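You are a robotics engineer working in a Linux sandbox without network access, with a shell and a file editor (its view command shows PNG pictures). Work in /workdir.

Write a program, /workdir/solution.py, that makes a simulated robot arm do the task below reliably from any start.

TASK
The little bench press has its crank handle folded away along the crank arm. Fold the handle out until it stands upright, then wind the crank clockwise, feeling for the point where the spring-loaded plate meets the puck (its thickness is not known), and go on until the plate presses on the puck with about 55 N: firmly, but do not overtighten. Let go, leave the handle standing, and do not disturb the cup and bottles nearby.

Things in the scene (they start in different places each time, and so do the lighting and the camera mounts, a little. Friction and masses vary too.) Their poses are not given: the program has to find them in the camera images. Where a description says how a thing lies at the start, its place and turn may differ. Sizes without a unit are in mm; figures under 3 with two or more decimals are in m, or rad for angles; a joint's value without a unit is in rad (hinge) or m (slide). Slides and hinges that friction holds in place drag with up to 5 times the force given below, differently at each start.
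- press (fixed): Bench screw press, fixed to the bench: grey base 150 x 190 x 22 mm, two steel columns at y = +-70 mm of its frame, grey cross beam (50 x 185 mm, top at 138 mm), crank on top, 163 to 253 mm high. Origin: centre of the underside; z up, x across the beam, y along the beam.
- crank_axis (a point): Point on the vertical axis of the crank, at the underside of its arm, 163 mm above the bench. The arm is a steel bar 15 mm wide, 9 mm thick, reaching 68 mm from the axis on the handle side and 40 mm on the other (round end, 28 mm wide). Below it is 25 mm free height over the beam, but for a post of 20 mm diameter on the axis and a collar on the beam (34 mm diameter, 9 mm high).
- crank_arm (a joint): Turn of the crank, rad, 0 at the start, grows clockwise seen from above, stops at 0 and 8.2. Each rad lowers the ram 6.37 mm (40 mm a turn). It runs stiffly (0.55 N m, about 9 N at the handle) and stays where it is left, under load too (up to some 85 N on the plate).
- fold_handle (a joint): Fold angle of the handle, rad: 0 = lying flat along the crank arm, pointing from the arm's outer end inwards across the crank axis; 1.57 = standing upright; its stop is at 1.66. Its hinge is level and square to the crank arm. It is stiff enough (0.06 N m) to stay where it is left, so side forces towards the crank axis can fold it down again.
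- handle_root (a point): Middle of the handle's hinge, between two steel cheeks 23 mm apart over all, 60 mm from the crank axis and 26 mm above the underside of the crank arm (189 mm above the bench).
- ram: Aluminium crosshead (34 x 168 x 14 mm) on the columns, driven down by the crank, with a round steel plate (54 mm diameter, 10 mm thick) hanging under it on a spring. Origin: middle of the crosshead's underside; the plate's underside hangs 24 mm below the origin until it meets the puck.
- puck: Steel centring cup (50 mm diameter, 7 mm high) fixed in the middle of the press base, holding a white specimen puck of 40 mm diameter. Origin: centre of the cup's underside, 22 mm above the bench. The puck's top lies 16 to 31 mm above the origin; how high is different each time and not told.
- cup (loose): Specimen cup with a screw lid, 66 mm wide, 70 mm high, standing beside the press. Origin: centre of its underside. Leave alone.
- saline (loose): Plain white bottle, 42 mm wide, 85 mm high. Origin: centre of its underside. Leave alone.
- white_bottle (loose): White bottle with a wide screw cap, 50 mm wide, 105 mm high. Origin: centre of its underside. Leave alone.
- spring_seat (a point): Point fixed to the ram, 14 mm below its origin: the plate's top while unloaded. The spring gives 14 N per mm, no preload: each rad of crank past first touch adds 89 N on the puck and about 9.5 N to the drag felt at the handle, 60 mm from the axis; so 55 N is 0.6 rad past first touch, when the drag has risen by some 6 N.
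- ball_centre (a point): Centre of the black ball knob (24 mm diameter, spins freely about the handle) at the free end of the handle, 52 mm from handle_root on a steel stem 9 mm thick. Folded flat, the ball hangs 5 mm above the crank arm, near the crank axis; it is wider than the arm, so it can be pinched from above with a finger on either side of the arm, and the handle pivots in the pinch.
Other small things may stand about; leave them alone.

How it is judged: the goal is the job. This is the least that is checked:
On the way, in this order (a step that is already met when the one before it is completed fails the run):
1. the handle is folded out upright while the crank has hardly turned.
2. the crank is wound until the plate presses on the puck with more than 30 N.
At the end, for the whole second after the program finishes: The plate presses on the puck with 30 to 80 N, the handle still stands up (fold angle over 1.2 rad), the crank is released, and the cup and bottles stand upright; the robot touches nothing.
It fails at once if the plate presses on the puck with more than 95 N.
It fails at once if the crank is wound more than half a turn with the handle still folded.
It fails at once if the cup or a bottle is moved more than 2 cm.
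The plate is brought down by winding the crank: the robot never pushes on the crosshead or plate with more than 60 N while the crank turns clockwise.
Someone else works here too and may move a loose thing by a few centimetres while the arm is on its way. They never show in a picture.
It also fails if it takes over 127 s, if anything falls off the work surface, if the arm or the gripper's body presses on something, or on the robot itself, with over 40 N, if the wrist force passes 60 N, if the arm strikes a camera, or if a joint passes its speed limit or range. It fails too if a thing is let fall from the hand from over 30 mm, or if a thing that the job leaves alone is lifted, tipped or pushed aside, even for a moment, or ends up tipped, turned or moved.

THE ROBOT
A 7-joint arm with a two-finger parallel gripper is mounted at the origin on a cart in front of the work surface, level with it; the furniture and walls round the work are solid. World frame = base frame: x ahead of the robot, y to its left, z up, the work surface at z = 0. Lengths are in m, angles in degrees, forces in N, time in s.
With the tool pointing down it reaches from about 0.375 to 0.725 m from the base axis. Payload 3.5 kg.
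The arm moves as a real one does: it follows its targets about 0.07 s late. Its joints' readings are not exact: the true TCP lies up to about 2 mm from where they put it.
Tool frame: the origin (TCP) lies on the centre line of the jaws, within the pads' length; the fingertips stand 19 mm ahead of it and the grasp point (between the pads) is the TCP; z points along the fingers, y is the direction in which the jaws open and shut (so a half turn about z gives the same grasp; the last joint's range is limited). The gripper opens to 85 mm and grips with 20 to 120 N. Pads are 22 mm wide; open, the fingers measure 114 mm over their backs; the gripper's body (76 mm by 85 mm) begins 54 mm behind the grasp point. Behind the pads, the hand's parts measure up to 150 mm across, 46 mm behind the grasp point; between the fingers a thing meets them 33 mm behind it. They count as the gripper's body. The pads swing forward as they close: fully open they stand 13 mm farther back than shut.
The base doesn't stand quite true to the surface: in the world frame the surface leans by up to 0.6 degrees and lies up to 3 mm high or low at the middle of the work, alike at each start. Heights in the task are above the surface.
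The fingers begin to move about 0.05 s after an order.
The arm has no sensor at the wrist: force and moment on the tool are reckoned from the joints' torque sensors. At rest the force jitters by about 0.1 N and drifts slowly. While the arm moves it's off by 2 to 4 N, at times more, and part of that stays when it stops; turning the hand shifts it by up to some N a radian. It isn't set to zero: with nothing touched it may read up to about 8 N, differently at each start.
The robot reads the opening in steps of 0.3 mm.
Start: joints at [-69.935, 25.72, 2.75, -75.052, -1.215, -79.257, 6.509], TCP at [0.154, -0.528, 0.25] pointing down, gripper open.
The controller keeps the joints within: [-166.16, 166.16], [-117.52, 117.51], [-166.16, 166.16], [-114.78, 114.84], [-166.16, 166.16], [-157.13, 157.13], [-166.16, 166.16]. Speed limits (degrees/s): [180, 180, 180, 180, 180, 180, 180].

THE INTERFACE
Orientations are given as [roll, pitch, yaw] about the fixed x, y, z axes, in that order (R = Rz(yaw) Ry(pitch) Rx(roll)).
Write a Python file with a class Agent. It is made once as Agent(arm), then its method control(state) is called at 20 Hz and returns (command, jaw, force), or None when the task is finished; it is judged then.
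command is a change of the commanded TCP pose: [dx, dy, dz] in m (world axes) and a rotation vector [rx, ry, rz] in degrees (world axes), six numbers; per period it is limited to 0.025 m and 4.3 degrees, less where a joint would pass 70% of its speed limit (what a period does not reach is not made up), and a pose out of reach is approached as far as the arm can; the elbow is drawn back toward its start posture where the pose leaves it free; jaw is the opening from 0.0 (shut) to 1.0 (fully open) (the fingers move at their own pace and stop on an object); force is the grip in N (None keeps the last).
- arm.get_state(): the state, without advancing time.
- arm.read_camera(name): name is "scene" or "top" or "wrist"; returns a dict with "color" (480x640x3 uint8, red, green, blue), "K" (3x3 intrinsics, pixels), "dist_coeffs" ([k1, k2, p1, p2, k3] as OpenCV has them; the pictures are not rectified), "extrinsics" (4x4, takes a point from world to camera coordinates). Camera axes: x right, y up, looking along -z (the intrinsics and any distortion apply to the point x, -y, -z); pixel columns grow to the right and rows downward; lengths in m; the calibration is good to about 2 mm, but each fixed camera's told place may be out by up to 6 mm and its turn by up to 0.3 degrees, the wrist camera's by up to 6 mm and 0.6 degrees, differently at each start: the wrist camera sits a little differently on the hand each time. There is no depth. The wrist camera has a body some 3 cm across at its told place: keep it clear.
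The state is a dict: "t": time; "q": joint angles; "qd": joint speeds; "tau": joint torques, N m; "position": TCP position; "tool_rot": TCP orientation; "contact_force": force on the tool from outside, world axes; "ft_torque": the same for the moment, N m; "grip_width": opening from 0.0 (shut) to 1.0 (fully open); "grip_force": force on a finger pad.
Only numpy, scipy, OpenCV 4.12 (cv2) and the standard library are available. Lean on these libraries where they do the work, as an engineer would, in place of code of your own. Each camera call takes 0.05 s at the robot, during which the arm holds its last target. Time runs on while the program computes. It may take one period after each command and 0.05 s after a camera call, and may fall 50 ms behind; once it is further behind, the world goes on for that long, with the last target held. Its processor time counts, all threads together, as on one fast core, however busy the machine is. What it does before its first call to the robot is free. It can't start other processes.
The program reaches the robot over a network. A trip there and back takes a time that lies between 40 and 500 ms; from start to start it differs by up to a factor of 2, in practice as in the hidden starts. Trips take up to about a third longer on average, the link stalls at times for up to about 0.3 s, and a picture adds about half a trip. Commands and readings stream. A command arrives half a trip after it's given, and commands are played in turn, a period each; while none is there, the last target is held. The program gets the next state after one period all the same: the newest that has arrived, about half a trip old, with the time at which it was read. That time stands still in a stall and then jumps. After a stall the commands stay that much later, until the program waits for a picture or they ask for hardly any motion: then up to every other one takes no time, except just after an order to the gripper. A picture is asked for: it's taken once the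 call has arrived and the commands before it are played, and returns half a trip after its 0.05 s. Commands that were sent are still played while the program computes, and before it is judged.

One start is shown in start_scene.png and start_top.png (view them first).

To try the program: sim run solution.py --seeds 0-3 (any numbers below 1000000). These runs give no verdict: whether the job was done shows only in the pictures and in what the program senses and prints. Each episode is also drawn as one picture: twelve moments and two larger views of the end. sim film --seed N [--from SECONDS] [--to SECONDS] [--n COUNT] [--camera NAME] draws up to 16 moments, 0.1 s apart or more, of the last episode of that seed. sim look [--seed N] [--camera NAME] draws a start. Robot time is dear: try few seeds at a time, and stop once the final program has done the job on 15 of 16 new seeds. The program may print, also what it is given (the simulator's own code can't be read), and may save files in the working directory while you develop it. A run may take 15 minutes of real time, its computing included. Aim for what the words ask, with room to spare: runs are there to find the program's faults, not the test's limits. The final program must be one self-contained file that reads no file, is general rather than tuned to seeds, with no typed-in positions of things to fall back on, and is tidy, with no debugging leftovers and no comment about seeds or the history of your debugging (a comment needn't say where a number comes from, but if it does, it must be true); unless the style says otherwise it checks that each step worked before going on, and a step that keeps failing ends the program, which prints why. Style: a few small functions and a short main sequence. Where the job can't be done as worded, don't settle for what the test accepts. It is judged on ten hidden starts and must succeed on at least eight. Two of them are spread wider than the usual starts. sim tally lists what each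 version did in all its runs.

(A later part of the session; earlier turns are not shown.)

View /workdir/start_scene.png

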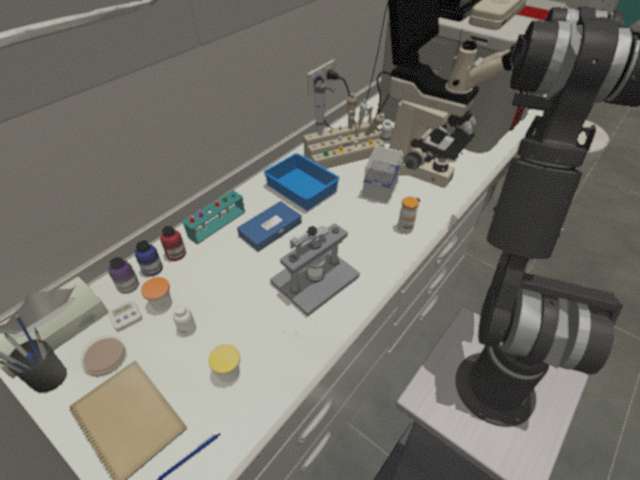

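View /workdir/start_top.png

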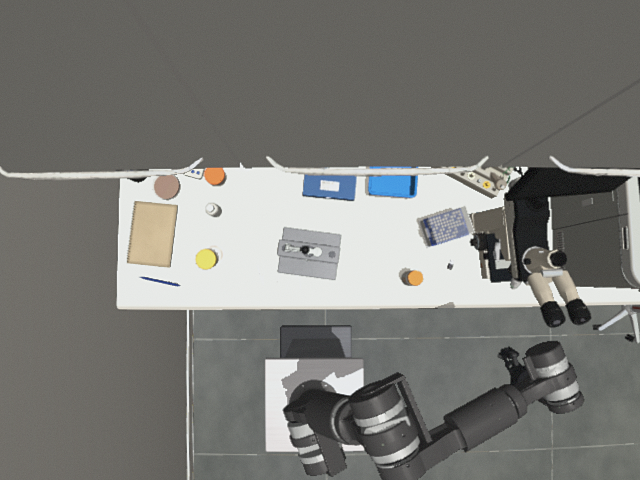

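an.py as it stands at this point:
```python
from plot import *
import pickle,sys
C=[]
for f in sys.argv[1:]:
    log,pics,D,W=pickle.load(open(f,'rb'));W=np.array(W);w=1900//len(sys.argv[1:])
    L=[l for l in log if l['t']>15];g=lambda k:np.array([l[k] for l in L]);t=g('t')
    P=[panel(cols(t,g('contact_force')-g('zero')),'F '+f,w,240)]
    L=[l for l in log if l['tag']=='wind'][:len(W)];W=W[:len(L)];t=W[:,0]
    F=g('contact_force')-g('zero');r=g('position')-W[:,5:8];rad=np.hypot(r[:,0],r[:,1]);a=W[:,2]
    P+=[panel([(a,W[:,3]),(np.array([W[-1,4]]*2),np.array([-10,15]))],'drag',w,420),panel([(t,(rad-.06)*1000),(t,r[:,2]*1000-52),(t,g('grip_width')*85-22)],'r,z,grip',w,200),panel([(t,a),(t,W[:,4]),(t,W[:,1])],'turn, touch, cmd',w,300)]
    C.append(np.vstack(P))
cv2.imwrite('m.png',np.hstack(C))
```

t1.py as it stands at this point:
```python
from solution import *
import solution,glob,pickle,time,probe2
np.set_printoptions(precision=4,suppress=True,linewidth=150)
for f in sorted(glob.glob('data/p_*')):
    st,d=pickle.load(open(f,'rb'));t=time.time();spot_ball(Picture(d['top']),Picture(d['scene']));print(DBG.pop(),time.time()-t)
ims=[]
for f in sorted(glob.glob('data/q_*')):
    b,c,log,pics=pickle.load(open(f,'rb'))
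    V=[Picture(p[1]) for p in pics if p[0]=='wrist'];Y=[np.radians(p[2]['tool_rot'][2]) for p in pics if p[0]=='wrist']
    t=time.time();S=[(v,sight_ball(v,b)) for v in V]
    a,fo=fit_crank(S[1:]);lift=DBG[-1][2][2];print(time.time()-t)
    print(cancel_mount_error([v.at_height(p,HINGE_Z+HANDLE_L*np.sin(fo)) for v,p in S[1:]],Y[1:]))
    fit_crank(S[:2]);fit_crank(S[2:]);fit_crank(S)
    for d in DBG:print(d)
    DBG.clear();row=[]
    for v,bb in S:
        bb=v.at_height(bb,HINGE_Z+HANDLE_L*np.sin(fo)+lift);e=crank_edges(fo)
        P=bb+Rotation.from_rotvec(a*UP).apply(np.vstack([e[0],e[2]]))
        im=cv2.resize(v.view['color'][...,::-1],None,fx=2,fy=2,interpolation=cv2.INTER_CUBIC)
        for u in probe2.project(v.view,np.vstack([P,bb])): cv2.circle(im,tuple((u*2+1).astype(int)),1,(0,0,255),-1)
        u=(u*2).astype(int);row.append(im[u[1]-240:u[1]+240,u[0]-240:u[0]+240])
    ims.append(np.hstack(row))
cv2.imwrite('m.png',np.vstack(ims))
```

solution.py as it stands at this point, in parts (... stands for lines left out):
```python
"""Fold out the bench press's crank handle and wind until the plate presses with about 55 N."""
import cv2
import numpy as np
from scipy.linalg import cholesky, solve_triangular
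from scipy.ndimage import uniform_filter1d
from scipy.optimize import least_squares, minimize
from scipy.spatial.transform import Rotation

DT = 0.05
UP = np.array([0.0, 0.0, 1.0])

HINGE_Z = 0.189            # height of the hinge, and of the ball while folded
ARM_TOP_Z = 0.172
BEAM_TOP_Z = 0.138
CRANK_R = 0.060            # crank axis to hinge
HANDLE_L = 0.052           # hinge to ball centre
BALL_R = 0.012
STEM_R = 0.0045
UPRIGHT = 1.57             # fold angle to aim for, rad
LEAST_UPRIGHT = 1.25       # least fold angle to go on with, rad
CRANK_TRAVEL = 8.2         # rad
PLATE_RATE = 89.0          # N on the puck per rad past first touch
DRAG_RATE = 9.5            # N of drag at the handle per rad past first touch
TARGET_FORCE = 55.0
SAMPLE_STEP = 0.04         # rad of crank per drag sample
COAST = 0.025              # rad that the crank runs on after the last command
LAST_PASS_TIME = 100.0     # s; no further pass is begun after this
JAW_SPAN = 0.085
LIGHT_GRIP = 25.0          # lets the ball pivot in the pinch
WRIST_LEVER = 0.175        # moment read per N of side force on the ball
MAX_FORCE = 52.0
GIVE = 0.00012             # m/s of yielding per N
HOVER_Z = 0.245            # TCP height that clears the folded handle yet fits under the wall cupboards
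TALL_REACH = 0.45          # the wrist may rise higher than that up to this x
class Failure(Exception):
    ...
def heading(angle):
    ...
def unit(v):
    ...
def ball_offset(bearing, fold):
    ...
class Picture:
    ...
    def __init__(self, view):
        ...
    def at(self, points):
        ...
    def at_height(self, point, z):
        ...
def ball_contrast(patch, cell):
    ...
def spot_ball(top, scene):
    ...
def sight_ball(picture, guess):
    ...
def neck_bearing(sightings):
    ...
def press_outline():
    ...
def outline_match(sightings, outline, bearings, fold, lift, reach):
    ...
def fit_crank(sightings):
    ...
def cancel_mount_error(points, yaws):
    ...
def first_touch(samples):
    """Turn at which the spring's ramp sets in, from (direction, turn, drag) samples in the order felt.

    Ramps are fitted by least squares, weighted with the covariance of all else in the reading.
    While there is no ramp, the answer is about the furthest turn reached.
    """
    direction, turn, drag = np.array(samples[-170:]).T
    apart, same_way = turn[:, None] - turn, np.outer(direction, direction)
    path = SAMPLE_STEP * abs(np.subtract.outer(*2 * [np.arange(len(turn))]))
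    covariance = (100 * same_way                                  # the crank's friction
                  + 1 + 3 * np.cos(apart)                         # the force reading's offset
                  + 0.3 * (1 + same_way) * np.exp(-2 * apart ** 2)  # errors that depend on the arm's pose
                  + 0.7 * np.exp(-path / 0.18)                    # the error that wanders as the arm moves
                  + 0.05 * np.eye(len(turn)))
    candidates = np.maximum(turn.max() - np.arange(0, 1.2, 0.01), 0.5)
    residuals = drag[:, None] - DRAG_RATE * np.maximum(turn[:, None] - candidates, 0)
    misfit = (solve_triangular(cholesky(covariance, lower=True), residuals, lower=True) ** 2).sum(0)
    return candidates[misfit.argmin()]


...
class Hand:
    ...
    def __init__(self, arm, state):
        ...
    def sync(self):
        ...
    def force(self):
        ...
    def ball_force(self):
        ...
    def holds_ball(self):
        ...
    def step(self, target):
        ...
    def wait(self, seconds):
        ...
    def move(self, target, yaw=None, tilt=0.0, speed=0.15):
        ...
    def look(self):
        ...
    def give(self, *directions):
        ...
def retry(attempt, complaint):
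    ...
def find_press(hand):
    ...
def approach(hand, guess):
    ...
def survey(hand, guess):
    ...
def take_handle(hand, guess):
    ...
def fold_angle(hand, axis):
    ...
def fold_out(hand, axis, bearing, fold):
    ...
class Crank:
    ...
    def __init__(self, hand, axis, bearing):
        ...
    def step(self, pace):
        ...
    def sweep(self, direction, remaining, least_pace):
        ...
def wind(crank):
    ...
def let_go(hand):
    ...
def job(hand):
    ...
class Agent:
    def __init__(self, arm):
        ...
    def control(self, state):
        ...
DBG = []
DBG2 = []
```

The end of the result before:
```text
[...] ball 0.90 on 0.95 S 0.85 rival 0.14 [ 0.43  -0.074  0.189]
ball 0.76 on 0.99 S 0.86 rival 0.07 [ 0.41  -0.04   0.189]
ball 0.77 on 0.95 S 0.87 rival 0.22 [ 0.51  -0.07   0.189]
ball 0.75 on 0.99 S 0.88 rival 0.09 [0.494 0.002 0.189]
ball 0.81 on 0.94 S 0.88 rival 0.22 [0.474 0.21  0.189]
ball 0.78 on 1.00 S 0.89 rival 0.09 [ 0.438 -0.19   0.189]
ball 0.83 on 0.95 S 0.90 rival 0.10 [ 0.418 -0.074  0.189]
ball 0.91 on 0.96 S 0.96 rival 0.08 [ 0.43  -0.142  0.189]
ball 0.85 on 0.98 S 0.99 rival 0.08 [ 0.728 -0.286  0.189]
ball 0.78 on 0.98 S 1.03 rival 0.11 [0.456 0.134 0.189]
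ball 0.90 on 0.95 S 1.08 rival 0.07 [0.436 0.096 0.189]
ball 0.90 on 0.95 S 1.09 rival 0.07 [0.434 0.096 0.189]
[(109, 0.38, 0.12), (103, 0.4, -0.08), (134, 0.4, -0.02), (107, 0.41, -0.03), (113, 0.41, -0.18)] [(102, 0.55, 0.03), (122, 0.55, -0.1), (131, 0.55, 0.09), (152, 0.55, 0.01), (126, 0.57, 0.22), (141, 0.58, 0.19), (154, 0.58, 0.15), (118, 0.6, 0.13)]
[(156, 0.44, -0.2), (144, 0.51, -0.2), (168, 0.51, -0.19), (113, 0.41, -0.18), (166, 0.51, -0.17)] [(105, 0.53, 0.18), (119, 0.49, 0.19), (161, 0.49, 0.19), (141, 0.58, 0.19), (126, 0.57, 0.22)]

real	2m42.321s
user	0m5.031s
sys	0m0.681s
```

```bash
cd /workdir; python3 - <<'E'
s=open('solution.py').read()
s=''.join(l for l in s.splitlines(True) if 'DBG' not in l).rstrip()+'\n'
s=s.replace('''    path = SAMPLE_STEP * abs(np.subtract.outer(*2 * [np.arange(len(turn))]))
    covariance = (100 * same_way                                  # the crank's friction
                  + 1 + 3 * np.cos(apart)                         # the force reading's offset
                  + 0.3 * (1 + same_way) * np.exp(-2 * apart ** 2)  # errors that depend on the arm's pose
                  + 0.7 * np.exp(-path / 0.18)                    # the error that wanders as the arm moves
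''','''    path = toeplitz(SAMPLE_STEP * np.arange(len(turn)))
    covariance = (100 * same_way                                    # the crank's friction
                  + 1 + 3 * np.cos(apart)                           # the reading's offset
                  + 0.3 * (1 + same_way) * np.exp(-2 * apart ** 2)  # errors that depend on the arm's pose
                  + 0.7 * np.exp(-path / 0.18)                      # the error that wanders as it moves
''').replace("cholesky, solve_triangular\n","cholesky, solve_triangular, toeplitz\n")
s=s.replace("DT = 0.05\n","DT = 0.05                  # control period, s\n").replace("ARM_TOP_Z = 0.172","ARM_TOP_Z = 0.172")
s=s.replace('''presses with about 55 N."""''','''presses with about 55 N.

Lengths are in m, angles in rad and forces in N.
"""''')
open('solution.py','w').write(s)
w=open('wrap.txt').read()
w=w.replace("import pickle\n",'''import pickle
DBG=[];DBG2=[]
_spot,_fit,_step,_sweep,_sight=spot_ball,fit_crank,Crank.step,Crank.sweep,sight_ball
def spot_ball(*a):
    r=_spot(*a);DBG.append(('spot',r));return r
def fit_crank(*a):
    r=_fit(*a);DBG.append(('crank',None,r));return r
def step(c,pace):
    t=c.hand.state['t'];d=yield from _step(c,pace);DBG2.append((t,c.commanded,c.turn,d,c.touch,*c.axis,*c.slack));return d
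def sweep(c,d,*a):
    yield from _sweep(c,d,*a)
    if d>0: DBG.append(('pass',round(c.hand.state['t']),round(c.touch,2)))
Crank.step,Crank.sweep=step,sweep
''').replace("""for d in DBG:
                if d[0]!='ball' or d[3]<.65: print(d)""","print(*DBG)").replace("data/t_","data/u_")
w=w.replace("yield from h.move([min(h.target[0],.48),h.target[1],.30],tilt=0)","yield from h.move([min(h.target[0],.46),h.target[1],h.target[2]],tilt=h.tilt)\n        yield from h.move([*h.target[:2],.30],tilt=0)")
open('wrap.txt','w').write(w)
E
cat solution.py; cat solution.py wrap.txt > dev.py; for s in 118 109 144 126; do sim run dev.py --seeds $s-$s > o$s.log & done; wait; cat o118.log o109.log o144.log o126.log;  python3 an.py data/u_*; python3 gap.py data/u_*
```

View /workdir/m.png

```text
"""Fold out the bench press's crank handle and wind until the plate presses with about 55 N.

Lengths are in m, angles in rad and forces in N.
"""
import cv2
import numpy as np
from scipy.linalg import cholesky, solve_triangular, toeplitz
from scipy.ndimage import uniform_filter1d
from scipy.optimize import least_squares, minimize
from scipy.spatial.transform import Rotation

DT = 0.05                  # control period, s
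UP = np.array([0.0, 0.0, 1.0])

HINGE_Z = 0.189            # height of the hinge, and of the ball while folded
ARM_TOP_Z = 0.172
BEAM_TOP_Z = 0.138
CRANK_R = 0.060            # crank axis to hinge
HANDLE_L = 0.052           # hinge to ball centre
BALL_R = 0.012
STEM_R = 0.0045
UPRIGHT = 1.57             # fold angle to aim for, rad
LEAST_UPRIGHT = 1.25       # least fold angle to go on with, rad
CRANK_TRAVEL = 8.2         # rad
PLATE_RATE = 89.0          # N on the puck per rad past first touch
DRAG_RATE = 9.5            # N of drag at the handle per rad past first touch
TARGET_FORCE = 55.0
SAMPLE_STEP = 0.04         # rad of crank per drag sample
COAST = 0.025              # rad that the crank runs on after the last command
LAST_PASS_TIME = 100.0     # s; no further pass is begun after this

JAW_SPAN = 0.085
LIGHT_GRIP = 25.0          # lets the ball pivot in the pinch
WRIST_LEVER = 0.175        # moment read per N of side force on the ball
MAX_FORCE = 52.0
GIVE = 0.00012             # m/s of yielding per N
HOVER_Z = 0.245            # TCP height that clears the folded handle yet fits under the wall cupboards
TALL_REACH = 0.45          # the wrist may rise higher than that up to this x


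class Failure(Exception):
    """A step did not work; the message says why."""


def heading(angle):
    return np.stack([np.cos(angle), np.sin(angle), 0 * angle], -1)


def unit(v):
    return v / np.linalg.norm(v, axis=-1, keepdims=True)


def ball_offset(bearing, fold):
    """Ball centre relative to the crank axis at hinge height."""
    return (CRANK_R - HANDLE_L * np.cos(fold)) * heading(bearing) + HANDLE_L * np.sin(fold) * UP


# ---------------------------------------------------------------- vision

class Picture:
    """A camera picture that is read at world points."""

    def __init__(self, view):
        self.view = view
        self.eye = np.linalg.inv(view["extrinsics"])[:3, 3]
        grey = view["color"].max(2).astype(np.float32)
        self.log_grey = np.log(10 + cv2.GaussianBlur(grey, (0, 0), 0.7))

    def at(self, points):
        """Log brightness at a two-dimensional array of world points."""
        pose, k = self.view["extrinsics"], self.view["K"]
        local = (points @ pose[:3, :3].T + pose[:3, 3]) * [1, -1, -1]
        xy = local[..., :2] / local[..., 2:]
        xy *= 1 + self.view["dist_coeffs"][0] * (xy ** 2).sum(-1, keepdims=True)
        pixels = (xy @ k[:2, :2].T + k[:2, 2]).astype(np.float32)
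        return cv2.remap(self.log_grey, pixels, None, cv2.INTER_LINEAR, borderMode=cv2.BORDER_REPLICATE)

    def at_height(self, point, z):
        """The point at height z on the line of sight through point."""
        return self.eye + (point - self.eye) * (z - self.eye[2]) / (point[..., 2:] - self.eye[2])


def ball_contrast(patch, cell):
    """How much darker a ball-sized disc is than all sides around it, at each cell of a patch."""
    n = int(1.5 * BALL_R / cell)
    rows, cols = np.mgrid[-n:n + 1, -n:n + 1] * cell
    r, side = np.hypot(rows, cols) / BALL_R, np.round(np.arctan2(rows, cols) / (np.pi / 2)) % 4
    masks = [r < 0.9] + [(r > 1.1) & (r < 1.5) & (side == k) for k in range(4)]
    disc, *around = [cv2.filter2D(patch, -1, mask / mask.sum()) for mask in masks]
    return (np.min(around, 0) + np.mean(around, 0)) / 2 - disc


def spot_ball(top, scene):
    """Rough place of the ball: a dark disc amid the press's grey, seen by both fixed cameras."""
    cell = 0.002
    grid = np.stack(np.meshgrid(np.arange(0.33, 0.73, cell), np.arange(-0.42, 0.42, cell),
                                [HINGE_Z], indexing="ij"), -1)[:, :, 0]
    plan = top.at(grid)
    above = ball_contrast(plan, cell)
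    bench = np.percentile(plan, 85)
    on_press = cv2.blur(np.float32(plan < bench - 0.06), (45, 45))
    best, best_score = None, 0.1
    for z in HINGE_Z + np.arange(0, HANDLE_L, 0.01):
        level = top.at_height(grid, z)
        aslant = cv2.dilate(ball_contrast(scene.at(level), cell), np.ones((9, 9)))
        score = np.maximum(above, 0) * (aslant + 0.3) * on_press ** 2
        if score.max() > best_score:
            best, best_score = level.reshape(-1, 3)[score.argmax()], score.max()
    return best


def sight_ball(picture, guess):
    """A point on the line of sight through the ball's centre, from its outline near guess."""
    across = np.linalg.svd((guess - picture.eye)[None])[2][1:]
    cell = 0.001
    grid = np.stack(np.mgrid[-48:49, -48:49], -1) * cell
    contrast = ball_contrast(picture.at(guess + grid @ across), cell)[20:-20, 20:-20]
    rough = grid[20:-20, 20:-20].reshape(-1, 2)[contrast.argmax()]

    spokes = heading(np.radians(np.arange(0, 360, 4)))[:, :2]
    radii = np.arange(0.65, 1.4, 0.01) * BALL_R
    profiles = picture.at(guess + (rough + spokes[:, None] * radii[:, None]) @ across)
    outline = rough + spokes * radii[3 + (profiles[:, 6:] - profiles[:, :-6]).argmax(1), None]
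    fit = least_squares(lambda c: np.linalg.norm(outline - c[:2], axis=1) - c[2],
                        [*rough, BALL_R], loss="cauchy", f_scale=0.0002)
    if np.mean(abs(fit.fun) < 0.0005) < 0.5 or abs(fit.x[2] / BALL_R - 1) > 0.25:
        return None
    return guess + fit.x[:2] @ across


def neck_bearing(sightings):
    """Rough bearing of the crank arm: the side on which the black neck sticks out of the ball."""
    bearings = np.radians(np.arange(0, 360, 3))
    ring = heading(bearings)[:, None] * np.linspace(1.15, 1.3, 4)[:, None] * BALL_R
    brightness = sum(picture.at(ball + ring).mean(1) for picture, ball in sightings)
    return bearings[uniform_filter1d(brightness, 13, mode="wrap").argmin()]


def press_outline():
    """Edge points and normals of the crank arm and of the beam, along which the unwound crank lies."""
    arm = [([x, y, 0], [0, 1, 0]) for x in np.linspace(0.030, 0.050, 8) for y in (-0.0075, 0.0075)]
    arm += [([-0.026, 0, 0] + 0.014 * heading(a), heading(a)) for a in np.linspace(0.9, 2 * np.pi - 0.9, 36)]
    beam = [([x, y, 0], [0, 1, 0]) for x in np.linspace(-0.085, 0.085, 24) for y in (-0.0245, 0.0245)]
    beam += [([x, y, 0], [1, 0, 0]) for x in (-0.092, 0.092) for y in np.linspace(-0.02, 0.02, 10)]
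    points, normals = np.array(arm + beam).transpose(1, 0, 2)
    points[:, 2] = np.repeat([ARM_TOP_Z, BEAM_TOP_Z], [len(arm), len(beam)]) - HINGE_Z
    return points, normals


def outline_match(sightings, outline, bearings, fold, lift, reach):
    """For each bearing, the mean edge strength along the outline of a press hung on the sighted ball."""
    turns = Rotation.from_rotvec(np.outer(bearings, UP)).as_matrix().transpose(0, 2, 1)
    rim, normals = (outline[0] - ball_offset(0, fold)) @ turns, outline[1] @ turns
    stem = np.outer(np.linspace(0.020, 0.043, 10), [np.cos(fold), 0, -np.sin(fold)]) @ turns
    total = 0
    for picture, sighted in sightings:
        ball = picture.at_height(sighted, HINGE_Z + HANDLE_L * np.sin(fold) + lift)
        flank = unit(np.cross(stem, ball - picture.eye))
        points = ball + np.hstack([rim, stem + STEM_R * flank, stem - STEM_R * flank])
        step = reach * np.hstack([normals, flank, flank])
        edge = abs(picture.at(points + step) - picture.at(points - step))
        total = total + np.tanh(edge / 0.3).mean(1)
    return total / len(sightings)


def fit_crank(sightings):
    """Bearing of the arm, fold angle, and height above the nominal one that fit the pictures best."""
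    outline = press_outline()
    bearings = neck_bearing(sightings) + np.radians(np.arange(-25, 25, 1.0))
    poses = [(fold, lift) for fold in np.arange(0, 0.8, 0.04) for lift in np.linspace(-0.012, 0.012, 7)]
    table = np.array([outline_match(sightings, outline, bearings, *pose, 0.001) for pose in poses])
    row, col = np.unravel_index(table.argmax(), table.shape)
    start = np.array([bearings[col], *poses[row]])
    fit = minimize(lambda x: -outline_match(sightings, outline, x[:1], *x[1:], 0.0007)[0], start,
                   method="Nelder-Mead",
                   options={"initial_simplex": start + np.eye(4, 3) * [0.01, 0.03, 0.002], "xatol": 0.001})
    return fit.x if table.max() > 1.6 * np.median(table) else None


def cancel_mount_error(points, yaws):
    """The camera's mounting error turns with the hand and the ball does not: solve for the ball."""
    seen = np.array([complex(x, y) for x, y, _ in points])
    model = np.c_[np.ones(len(yaws)), np.exp(1j * np.array(yaws))]
    fit = np.linalg.lstsq(model, seen, rcond=None)[0]
    if abs(model @ fit - seen).max() > 0.002:
        return None
    return np.array([fit[0].real, fit[0].imag, points[0][2]])


# ---------------------------------------------------------------- feeling for the puck

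def first_touch(samples):
    """Turn at which the spring's ramp sets in, from (direction, turn, drag) samples in the order felt.

    Ramps are fitted by least squares, weighted with the covariance of all else in the reading.
    While there is no ramp, the answer is about the furthest turn reached.
    """
    direction, turn, drag = np.array(samples[-170:]).T
    apart, same_way = turn[:, None] - turn, np.outer(direction, direction)
    path = toeplitz(SAMPLE_STEP * np.arange(len(turn)))
    covariance = (100 * same_way                                    # the crank's friction
                  + 1 + 3 * np.cos(apart)                           # the reading's offset
                  + 0.3 * (1 + same_way) * np.exp(-2 * apart ** 2)  # errors that depend on the arm's pose
                  + 0.7 * np.exp(-path / 0.18)                      # the error that wanders as it moves
                  + 0.05 * np.eye(len(turn)))
    candidates = np.maximum(turn.max() - np.arange(0, 1.2, 0.01), 0.5)
    residuals = drag[:, None] - DRAG_RATE * np.maximum(turn[:, None] - candidates, 0)
    misfit = (solve_triangular(cholesky(covariance, lower=True), residuals, lower=True) ** 2).sum(0)
    return candidates[misfit.argmin()]


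# ---------------------------------------------------------------- motion

class Hand:
    """The commanded pose of the hand. Its motions are generators of one command per period."""

    def __init__(self, arm, state):
        self.arm, self.state = arm, state
        self.jaw, self.grip = 1.0, LIGHT_GRIP
        self.yaw, self.tilt = np.radians(state["tool_rot"][2]), 0.0
        self.zero = np.r_[state["contact_force"], state["ft_torque"]]
        self.sync()

    def sync(self):
        """Take the pose read at rest as the commanded one."""
        self.target = np.array(self.state["position"])
        self.rotation = Rotation.from_euler("xyz", self.state["tool_rot"], degrees=True)

    def force(self):
        return self.state["contact_force"] - self.zero[:3]

    def ball_force(self):
        """Force on the pinched ball; sideways, the mean of what the force and the moment tell."""
        from_moment = np.cross(UP, self.state["ft_torque"] - self.zero[3:]) / WRIST_LEVER
        return self.force() * [0.5, 0.5, 1.0] + 0.5 * from_moment

    def holds_ball(self):
        return abs(self.state["grip_width"] * JAW_SPAN - 2 * BALL_R) < 0.005

    def step(self, target):
        rotation = Rotation.from_euler("xzy", [np.pi, self.yaw, -self.tilt])
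        command = np.r_[target - self.target, (rotation * self.rotation.inv()).as_rotvec(degrees=True)]
        self.target, self.rotation = np.array(target), rotation
        yield command, self.jaw, self.grip

    def wait(self, seconds):
        """Hold still for that long on the robot's clock; returns the last force and moment readings."""
        end, readings = self.state["t"] + seconds, []
        while self.state["t"] < end:
            yield from self.step(self.target)
            readings.append(np.r_[self.state["contact_force"], self.state["ft_torque"]])
        return np.mean(readings[-6:], 0)

    def move(self, target, yaw=None, tilt=0.0, speed=0.15):
        """Move along a straight line; tilt leans the wrist back towards the robot."""
        start = np.r_[self.target, self.yaw, self.tilt]
        change = np.r_[target, self.yaw if yaw is None else yaw, tilt] - start
        seconds = max(np.linalg.norm(change[:3]) / speed, abs(change[3]) / 0.8, abs(change[4]) / 0.3, 0.5)
        for phase in np.linspace(0, np.pi, int(seconds / DT) + 2)[1:]:
            *point, self.yaw, self.tilt = start + change * (1 - np.cos(phase)) / 2
            yield from self.step(np.array(point))
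            if self.jaw > 0 and np.linalg.norm(self.force()) > 25:
                raise Failure("the hand ran into something")

    def look(self):
        yield from self.wait(0.3)
        return Picture(self.arm.read_camera("wrist"))

    def give(self, *directions):
        """Mind the grip, and return one period's shift that eases the force along the directions."""
        if not self.holds_ball():
            raise Failure("the ball slipped out of the fingers")
        load = np.linalg.norm(self.force())
        if load > MAX_FORCE:
            raise Failure("the handle resists too hard")
        if load > 0.9 * self.grip:
            self.grip *= 1.5
        loads = np.array(directions) @ self.ball_force()
        return GIVE * DT * (loads - np.clip(loads, -2, 2)) @ directions


# ---------------------------------------------------------------- the job

def retry(attempt, complaint):
    for _ in range(3):
        result = yield from attempt()
        if result is not None:
            return result
    raise Failure(complaint)


def find_press(hand):
    yield from hand.wait(0.1)
    return spot_ball(*(Picture(hand.arm.read_camera(name)) for name in ("top", "scene")))


def approach(hand, guess):
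    """Swing round close to the base, clear of the things on the bench, and out over the press."""
    for bearing in np.radians([-60, -35]):
        yield from hand.move(0.42 * heading(bearing) + HOVER_Z * UP, speed=0.2)
    yield from hand.move([*guess[:2], HOVER_Z], -np.pi / 2, speed=0.2)
    yield from hand.wait(1.6)
    hand.sync()


def survey(hand, guess):
    """Look at the crank from three sides; returns its axis at hinge height, bearing and fold angle."""
    yaws, sightings = np.radians([-90, 0, 90]), []
    for yaw in yaws:
        yield from hand.move([*guess[:2], HOVER_Z], yaw)
        picture = yield from hand.look()
        sightings.append((picture, sight_ball(picture, guess)))
    if any(point is None for _, point in sightings) or (pose := fit_crank(sightings)) is None:
        return None
    bearing, fold, lift = pose
    height = HINGE_Z + HANDLE_L * np.sin(fold) + lift / 2  # half the lift may be the camera's own error
    ball = cancel_mount_error([picture.at_height(point, height) for picture, point in sightings], yaws)
    return None if ball is None else (ball - ball_offset(bearing, fold), bearing, fold)


def take_handle(hand, guess):
    """Measure the crank and pinch the ball from above, with a finger on either side of the arm."""
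    crank = yield from survey(hand, guess)
    if crank is None:
        return None
    axis, bearing, fold = crank
    ball = axis + ball_offset(bearing, fold)
    lowest_yaw = np.arctan2(ball[1], ball[0]) - np.radians(60)
    yield from hand.move([*ball[:2], HOVER_Z], lowest_yaw + (bearing - lowest_yaw) % np.pi)
    hand.jaw = 0.55
    yield from hand.move(ball, speed=0.04)
    hand.zero = yield from hand.wait(1.5)
    hand.jaw = 0.0
    yield from hand.wait(1.8)
    if hand.holds_ball():
        return crank
    hand.jaw = 1.0
    yield from hand.wait(1.0)
    yield from hand.move([*ball[:2], HOVER_Z], speed=0.04)
    return None


def fold_angle(hand, axis):
    """Fold angle of the handle, from where the hand holds the ball."""
    x, y, z = hand.state["position"] - axis
    return np.arctan2(z, CRANK_R - np.hypot(x, y))


def fold_out(hand, axis, bearing, fold):
    """Carry the ball round the hinge until the handle stands, then ease off."""
    slack = np.zeros(3)
    while (remaining := UPRIGHT - fold_angle(hand, axis)) > 0.04:
        if fold > UPRIGHT + 0.45:
            raise Failure("the handle will not fold out any further")
        fold += DT * np.clip(0.7 * remaining, 0.06, 0.25)
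        stem = np.sin(fold) * UP - np.cos(fold) * heading(bearing)
        slack += hand.give(stem, heading(bearing + np.pi / 2))
        yield from hand.step(axis + ball_offset(bearing, fold) + slack)
    yield from hand.move(axis + ball_offset(bearing, UPRIGHT) + slack * UP)


class Crank:
    """The crank as the hand turns it and feels it. Turns are in rad, clockwise from the start.

    The arm is springy and its readings are late, so the turn is taken from the position read,
    not from the one commanded, and the pace drops as a goal comes near.
    """

    def __init__(self, hand, axis, bearing):
        self.hand, self.axis, self.bearing = hand, axis, bearing
        self.slack = hand.target - axis - ball_offset(bearing, UPRIGHT)
        self.commanded, self.turn, self.touch, self.samples = 0.0, 0.0, 0.5, []

    def step(self, pace):
        """Turn for one period; returns the drag felt."""
        x, y, _ = self.hand.state["position"] - self.axis
        outward = np.arctan2(y, x)
        self.turn += (self.bearing - self.turn - outward + np.pi) % (2 * np.pi) - np.pi
        if self.turn > CRANK_TRAVEL - 0.05 or abs(self.commanded - self.turn) > 0.9:
            raise Failure("the crank will turn no further, and the plate is not pressing as it should")
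        if fold_angle(self.hand, self.axis) < LEAST_UPRIGHT:
            raise Failure("the handle folded down while winding")
        drag = self.hand.ball_force() @ heading(outward + np.pi / 2)
        self.commanded += pace * DT
        self.slack += self.hand.give(UP, heading(outward))
        yield from self.hand.step(self.axis + ball_offset(self.bearing - self.commanded, UPRIGHT) + self.slack)
        return drag

    def sweep(self, direction, remaining, least_pace):
        """Turn one way until nothing remains, sampling the drag once the crank slides."""
        mark, felt = self.turn + 0.06 * direction, []
        while remaining() > 0:
            drag = yield from self.step(direction * np.clip(0.5 * remaining(), least_pace, 0.45))
            if direction * (self.turn - mark) > 0:
                felt.append((direction, self.turn, drag))
            if direction * (self.turn - mark) > SAMPLE_STEP:
                self.samples.append(np.mean(felt, 0))
                self.touch = first_touch(self.samples)
                mark, felt = self.turn, []


def wind(crank):
    """Wind on to the target force past the touch felt. One pass can be misled by the reading's
    error, so back off and feel the same stretch again until the passes agree."""
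    beyond = TARGET_FORCE / PLATE_RATE - COAST
    agreed, previous = 0, np.inf
    while True:
        yield from crank.sweep(1, lambda: crank.touch + beyond - crank.turn, 0.07)
        agreed = agreed + 1 if abs(crank.touch - previous) < 0.25 else 0
        previous = crank.touch
        if agreed == 2 or crank.hand.state["t"] > LAST_PASS_TIME:
            break
        yield from crank.sweep(-1, lambda: crank.turn - (previous - 0.2), 0.2)
    print(f"Plate met the puck at {crank.touch:.2f} rad (felt on {agreed + 1} passes); "
          f"wound to {crank.turn:.2f} rad.")


def let_go(hand):
    """Ease the arm's strain, open, rise clear, and see that the ball stayed where it was left."""
    yield from hand.move(hand.target + 0.6 * (hand.state["position"] - hand.target))
    yield from hand.wait(0.8)
    ball = np.array(hand.state["position"])
    hand.jaw = 1.0
    yield from hand.wait(1.5)
    if hand.state["grip_width"] < 0.9:
        raise Failure("the fingers did not open")
    tilt = np.clip((ball[0] - TALL_REACH) / 0.3, 0, 0.6)
    yield from hand.move(ball, tilt=tilt)
    yield from hand.move(ball + 0.05 * np.array([-np.sin(tilt), 0, np.cos(tilt)]), tilt=tilt, speed=0.05)
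    seen = sight_ball((yield from hand.look()), ball)
    if seen is None or np.linalg.norm(seen - ball) > 0.015:
        raise Failure("the ball is not seen where it was left")


def job(hand):
    try:
        guess = yield from retry(lambda: find_press(hand), "the fixed cameras do not show the ball knob")
        yield from approach(hand, guess)
        axis, bearing, fold = yield from retry(lambda: take_handle(hand, guess),
                                               "the handle could not be measured and pinched")
        yield from fold_out(hand, axis, bearing, fold)
        yield from wind(Crank(hand, axis, bearing))
        yield from let_go(hand)
    except Failure as failure:
        print("Stopped:", failure)
        hand.jaw = 1.0
        yield from hand.wait(1.5)


class Agent:
    def __init__(self, arm):
        self.arm, self.hand, self.steps = arm, None, None

    def control(self, state):
        if self.hand is None:
            self.hand = Hand(self.arm, state)
            self.steps = job(self.hand)
        self.hand.state = state
        return next(self.steps, None)
seed 118: ran (85.37 s, 0.62 s of it while the program computed)
  peaks (forces smoothed over 0.04 s; joint_speed as a share of its limit): {'wrist_N': 16.27, 'joint_speed': 0.38}
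  printed:
    Plate met the puck at 4.85 rad (felt on 3 passes); wound to 5.45 rad.
    job done at 74.2333
    ('spot', array([0.6144, 0.1229, 0.199 ])) ('crank', None, array([ 0.905 ,  0.1229, -0.0077])) ('pass', 51, 4.84) ('pass', 60, 4.86) ('pass', 68, 4.85)
    turn0 -0.007 max turn 5.51 maxgrip 25.0 slack [-0.     -0.0016  0.0007]
    data/u_614_122.pkl
seed 118 drawn, picture: /workdir/pics/film_52_118.png
1 run
seed 109: ran (85.58 s, 0.64 s of it while the program computed)
  peaks (forces smoothed over 0.04 s; joint_speed as a share of its limit): {'wrist_N': 17.54, 'joint_speed': 0.68}
  printed:
    Plate met the puck at 5.96 rad (felt on 3 passes); wound to 6.56 rad.
    job done at 75.9583
    ('spot', array([0.408, 0.122, 0.189])) ('crank', None, array([ 1.6866,  0.2683, -0.004 ])) ('pass', 53, 5.93) ('pass', 63, 5.98) ('pass', 71, 5.96)
    turn0 -0.006 max turn 6.63 maxgrip 25.0 slack [-0.0007 -0.003   0.003 ]
    data/u_408_122.pkl
seed 109 drawn, picture: /workdir/pics/film_53_109.png
1 run
seed 144: ran (86.8 s, 0.64 s of it while the program computed)
  peaks (forces smoothed over 0.04 s; joint_speed as a share of its limit): {'wrist_N': 17.29, 'joint_speed': 0.39}
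  printed:
    Plate met the puck at 6.02 rad (felt on 3 passes); wound to 6.62 rad.
    job done at 76.95
    ('spot', array([ 0.5033, -0.2006,  0.199 ])) ('crank', None, array([ 0.6856,  0.1706, -0.0071])) ('pass', 53, 5.85) ('pass', 62, 6.06) ('pass', 71, 6.02)
    turn0 0.008 max turn 6.70 maxgrip 25.0 slack [-0.0056 -0.0021  0.0003]
    data/u_503_-200.pkl
seed 144 drawn, picture: /workdir/pics/film_55_144.png
1 run
seed 126: ran (92.82 s, 0.64 s of it while the program computed)
  peaks (forces smoothed over 0.04 s; joint_speed as a share of its limit): {'wrist_N': 15.94, 'joint_speed': 0.38}
  printed:
    Plate met the puck at 4.57 rad (felt on 3 passes); wound to 5.16 rad.
    job done at 81.2083
    ('spot', array([0.584, 0.204, 0.189])) ('crank', None, array([ 2.5904,  0.0608, -0.0037])) ('pass', 53, 4.57) ('pass', 65, 4.58) ('pass', 76, 4.57)
    turn0 -0.008 max turn 5.21 maxgrip 25.0 slack [ 0.0021 -0.0031  0.0026]
    data/u_584_204.pkl
seed 126 drawn, picture: /workdir/pics/film_54_126.png
1 run
data/u_408_122.pkl pose [ 7.2  4.8 -9.6 -1.8] ram 73.5 plate 51.8  force 32 N | bevel 2.5 turn 6.56 ram0 115.3 plate0 89.8
data/u_503_-200.pkl pose [ -2.5  -9.  -15.2  -3.2] ram 63.0 plate 42.7  force 52 N | bevel 3.1 turn 6.62 ram0 105.1 plate0 81.1
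data/u_584_204.pkl pose [-2.4 -2.5 -6.2  0.8] ram 72.5 plate 52.9  force 61 N | bevel 3.9 turn 5.16 ram0 105.5 plate0 82.0
data/u_614_122.pkl pose [-1.  -8.  -9.4 -2.2] ram 70.0 plate 49.5  force 50 N | bevel 2.9 turn 5.45 ram0 104.7 plate0 80.4
```

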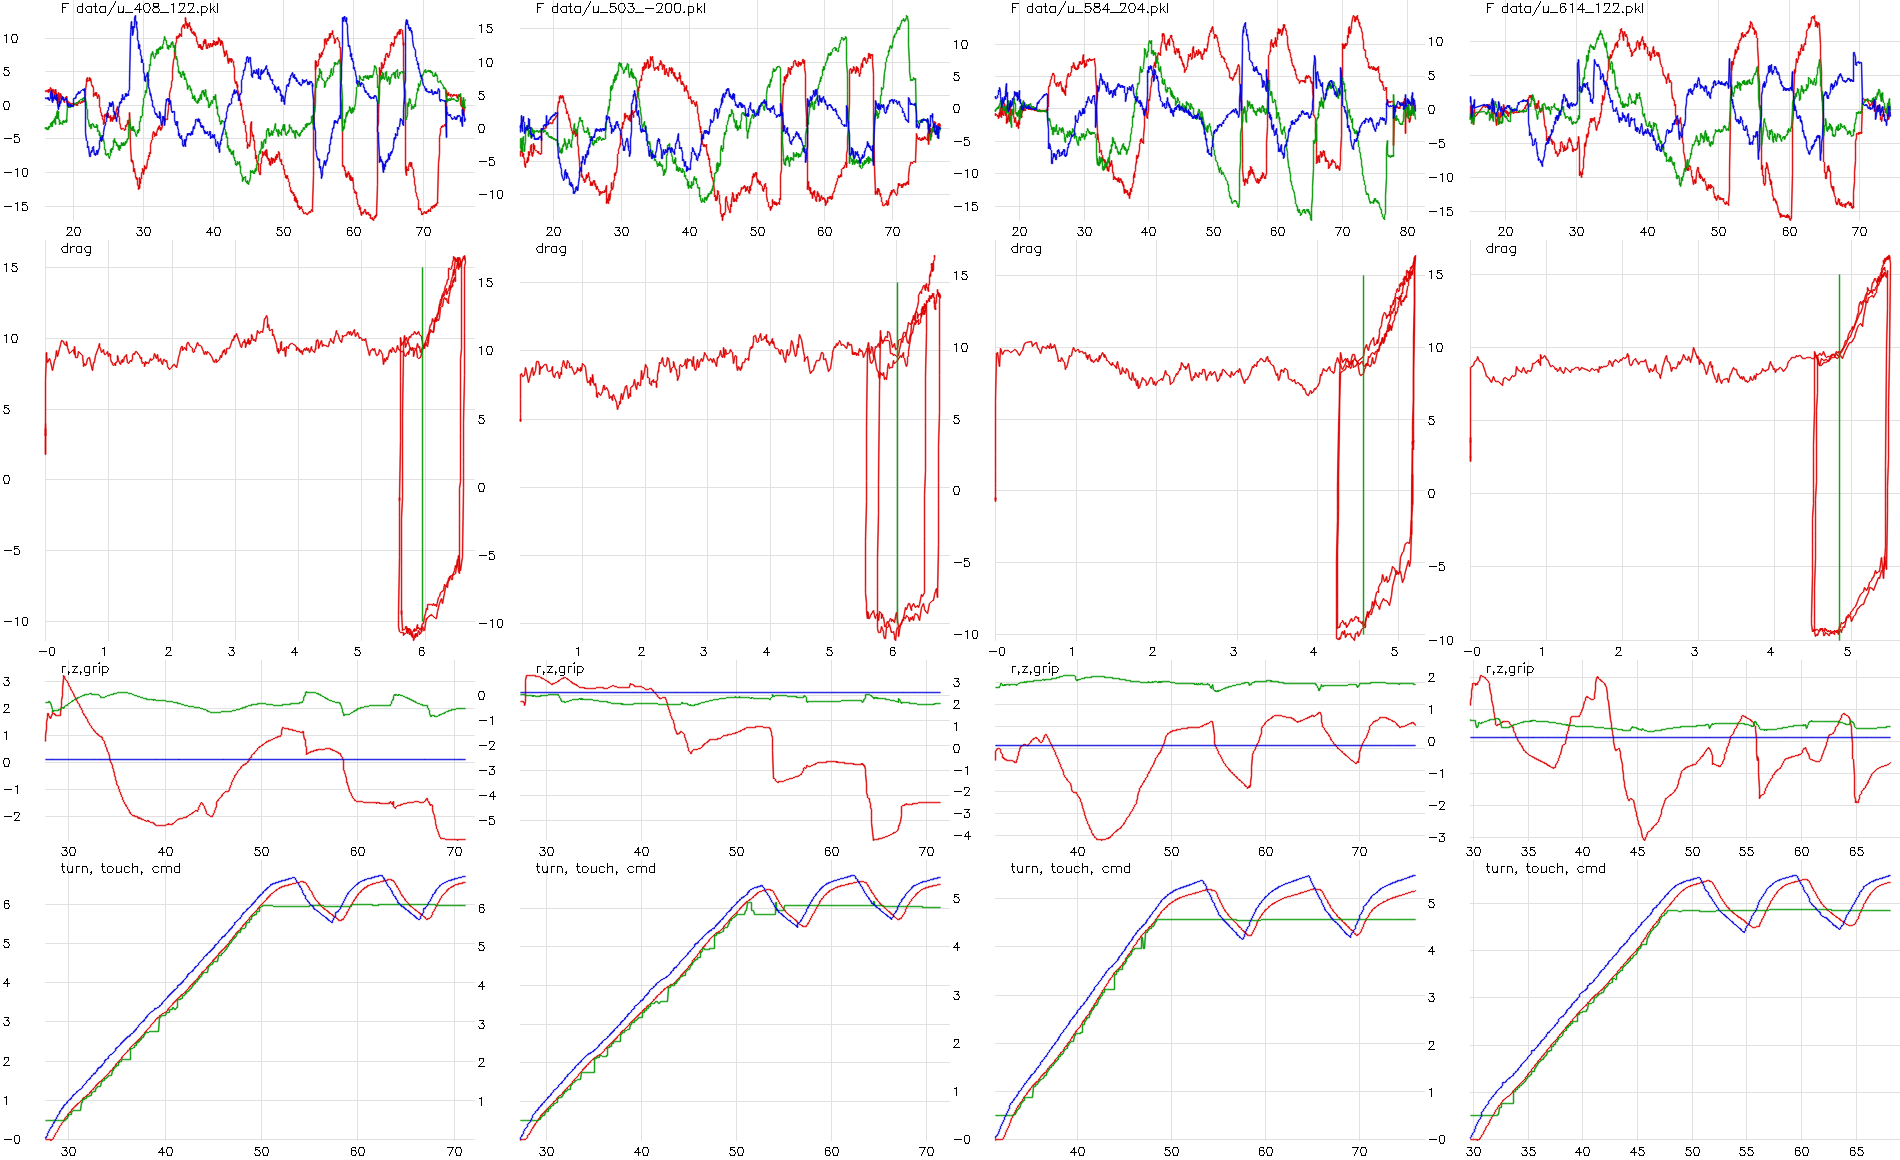

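View /workdir/g.png

```bash
cd /workdir; sim film --seed 118 --from 20 --to 74 --n 16
```

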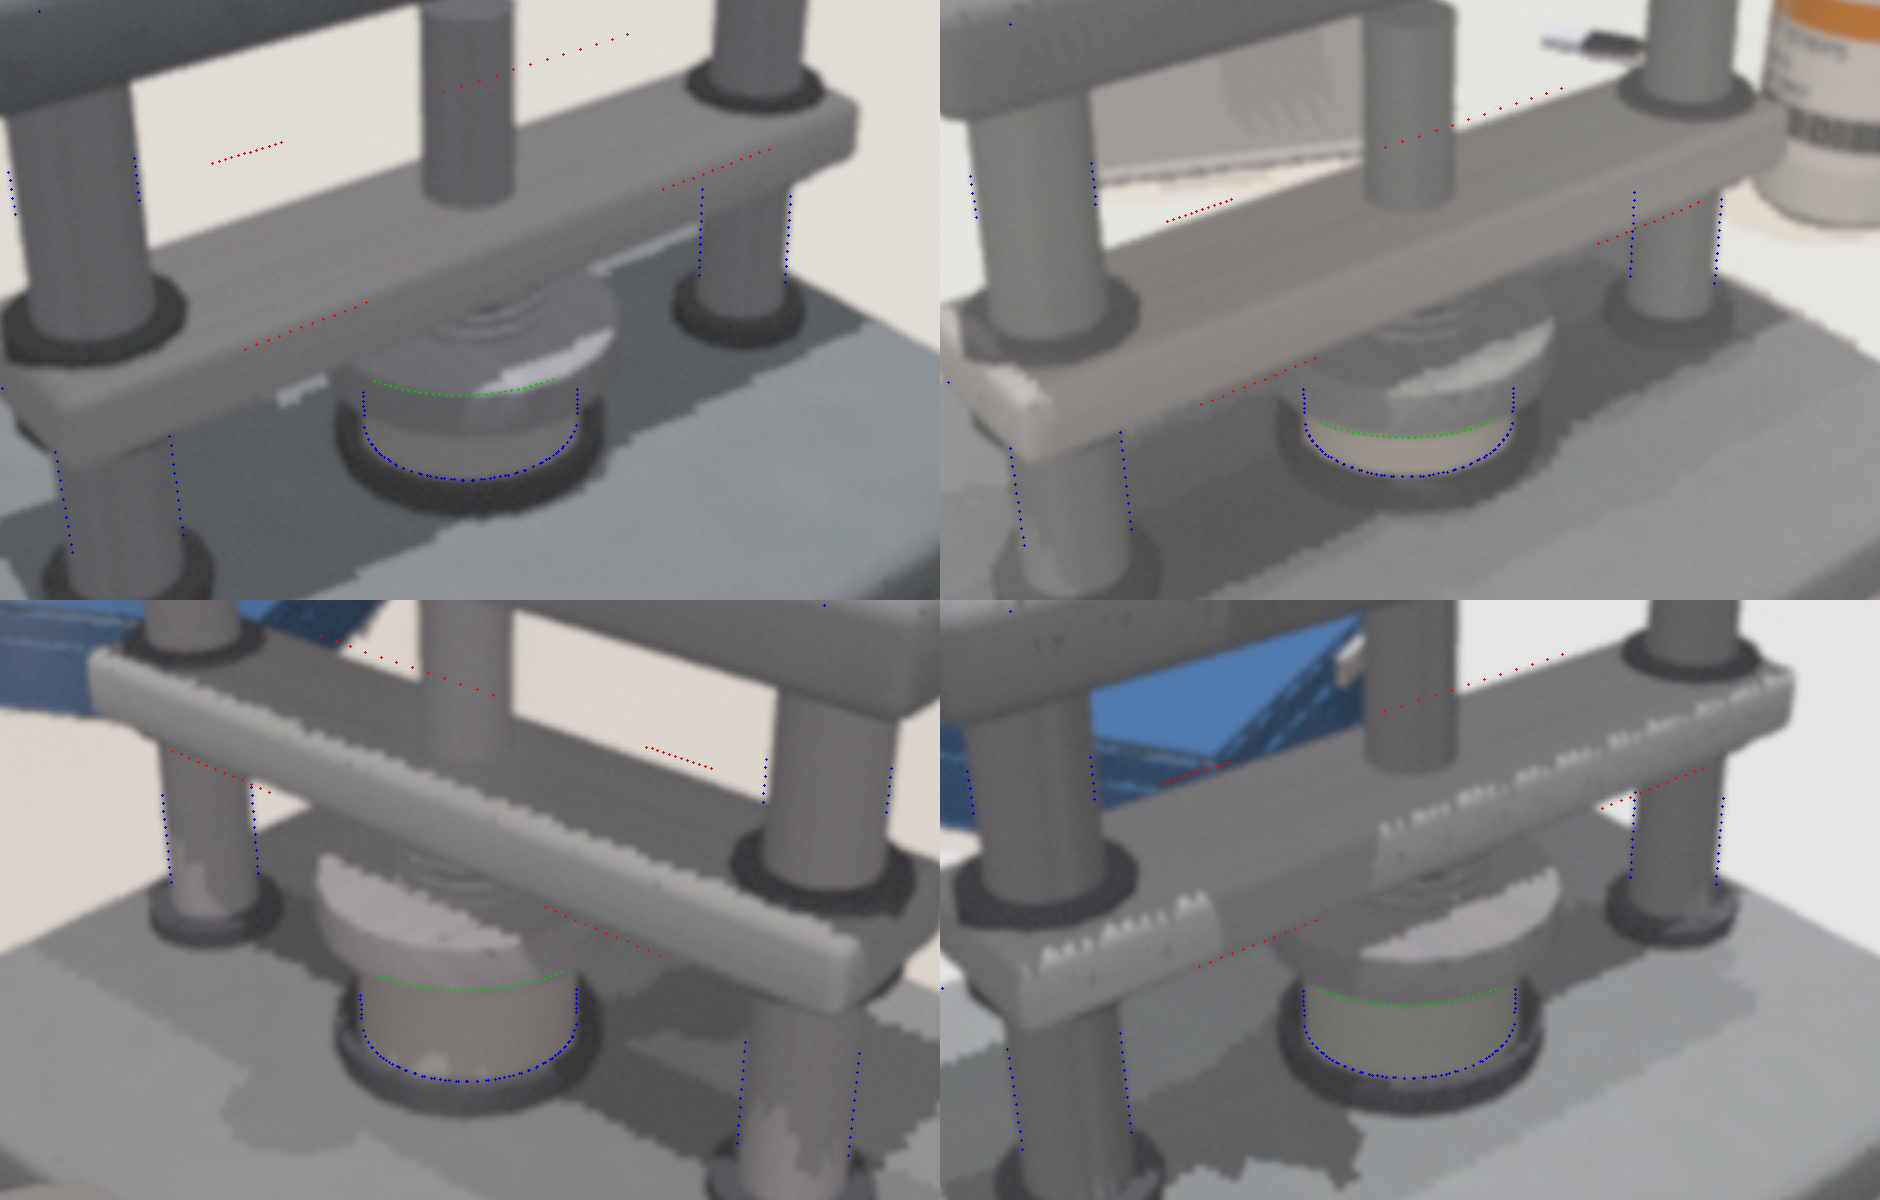

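```text
picture: /workdir/pics/part_0_118.png
```

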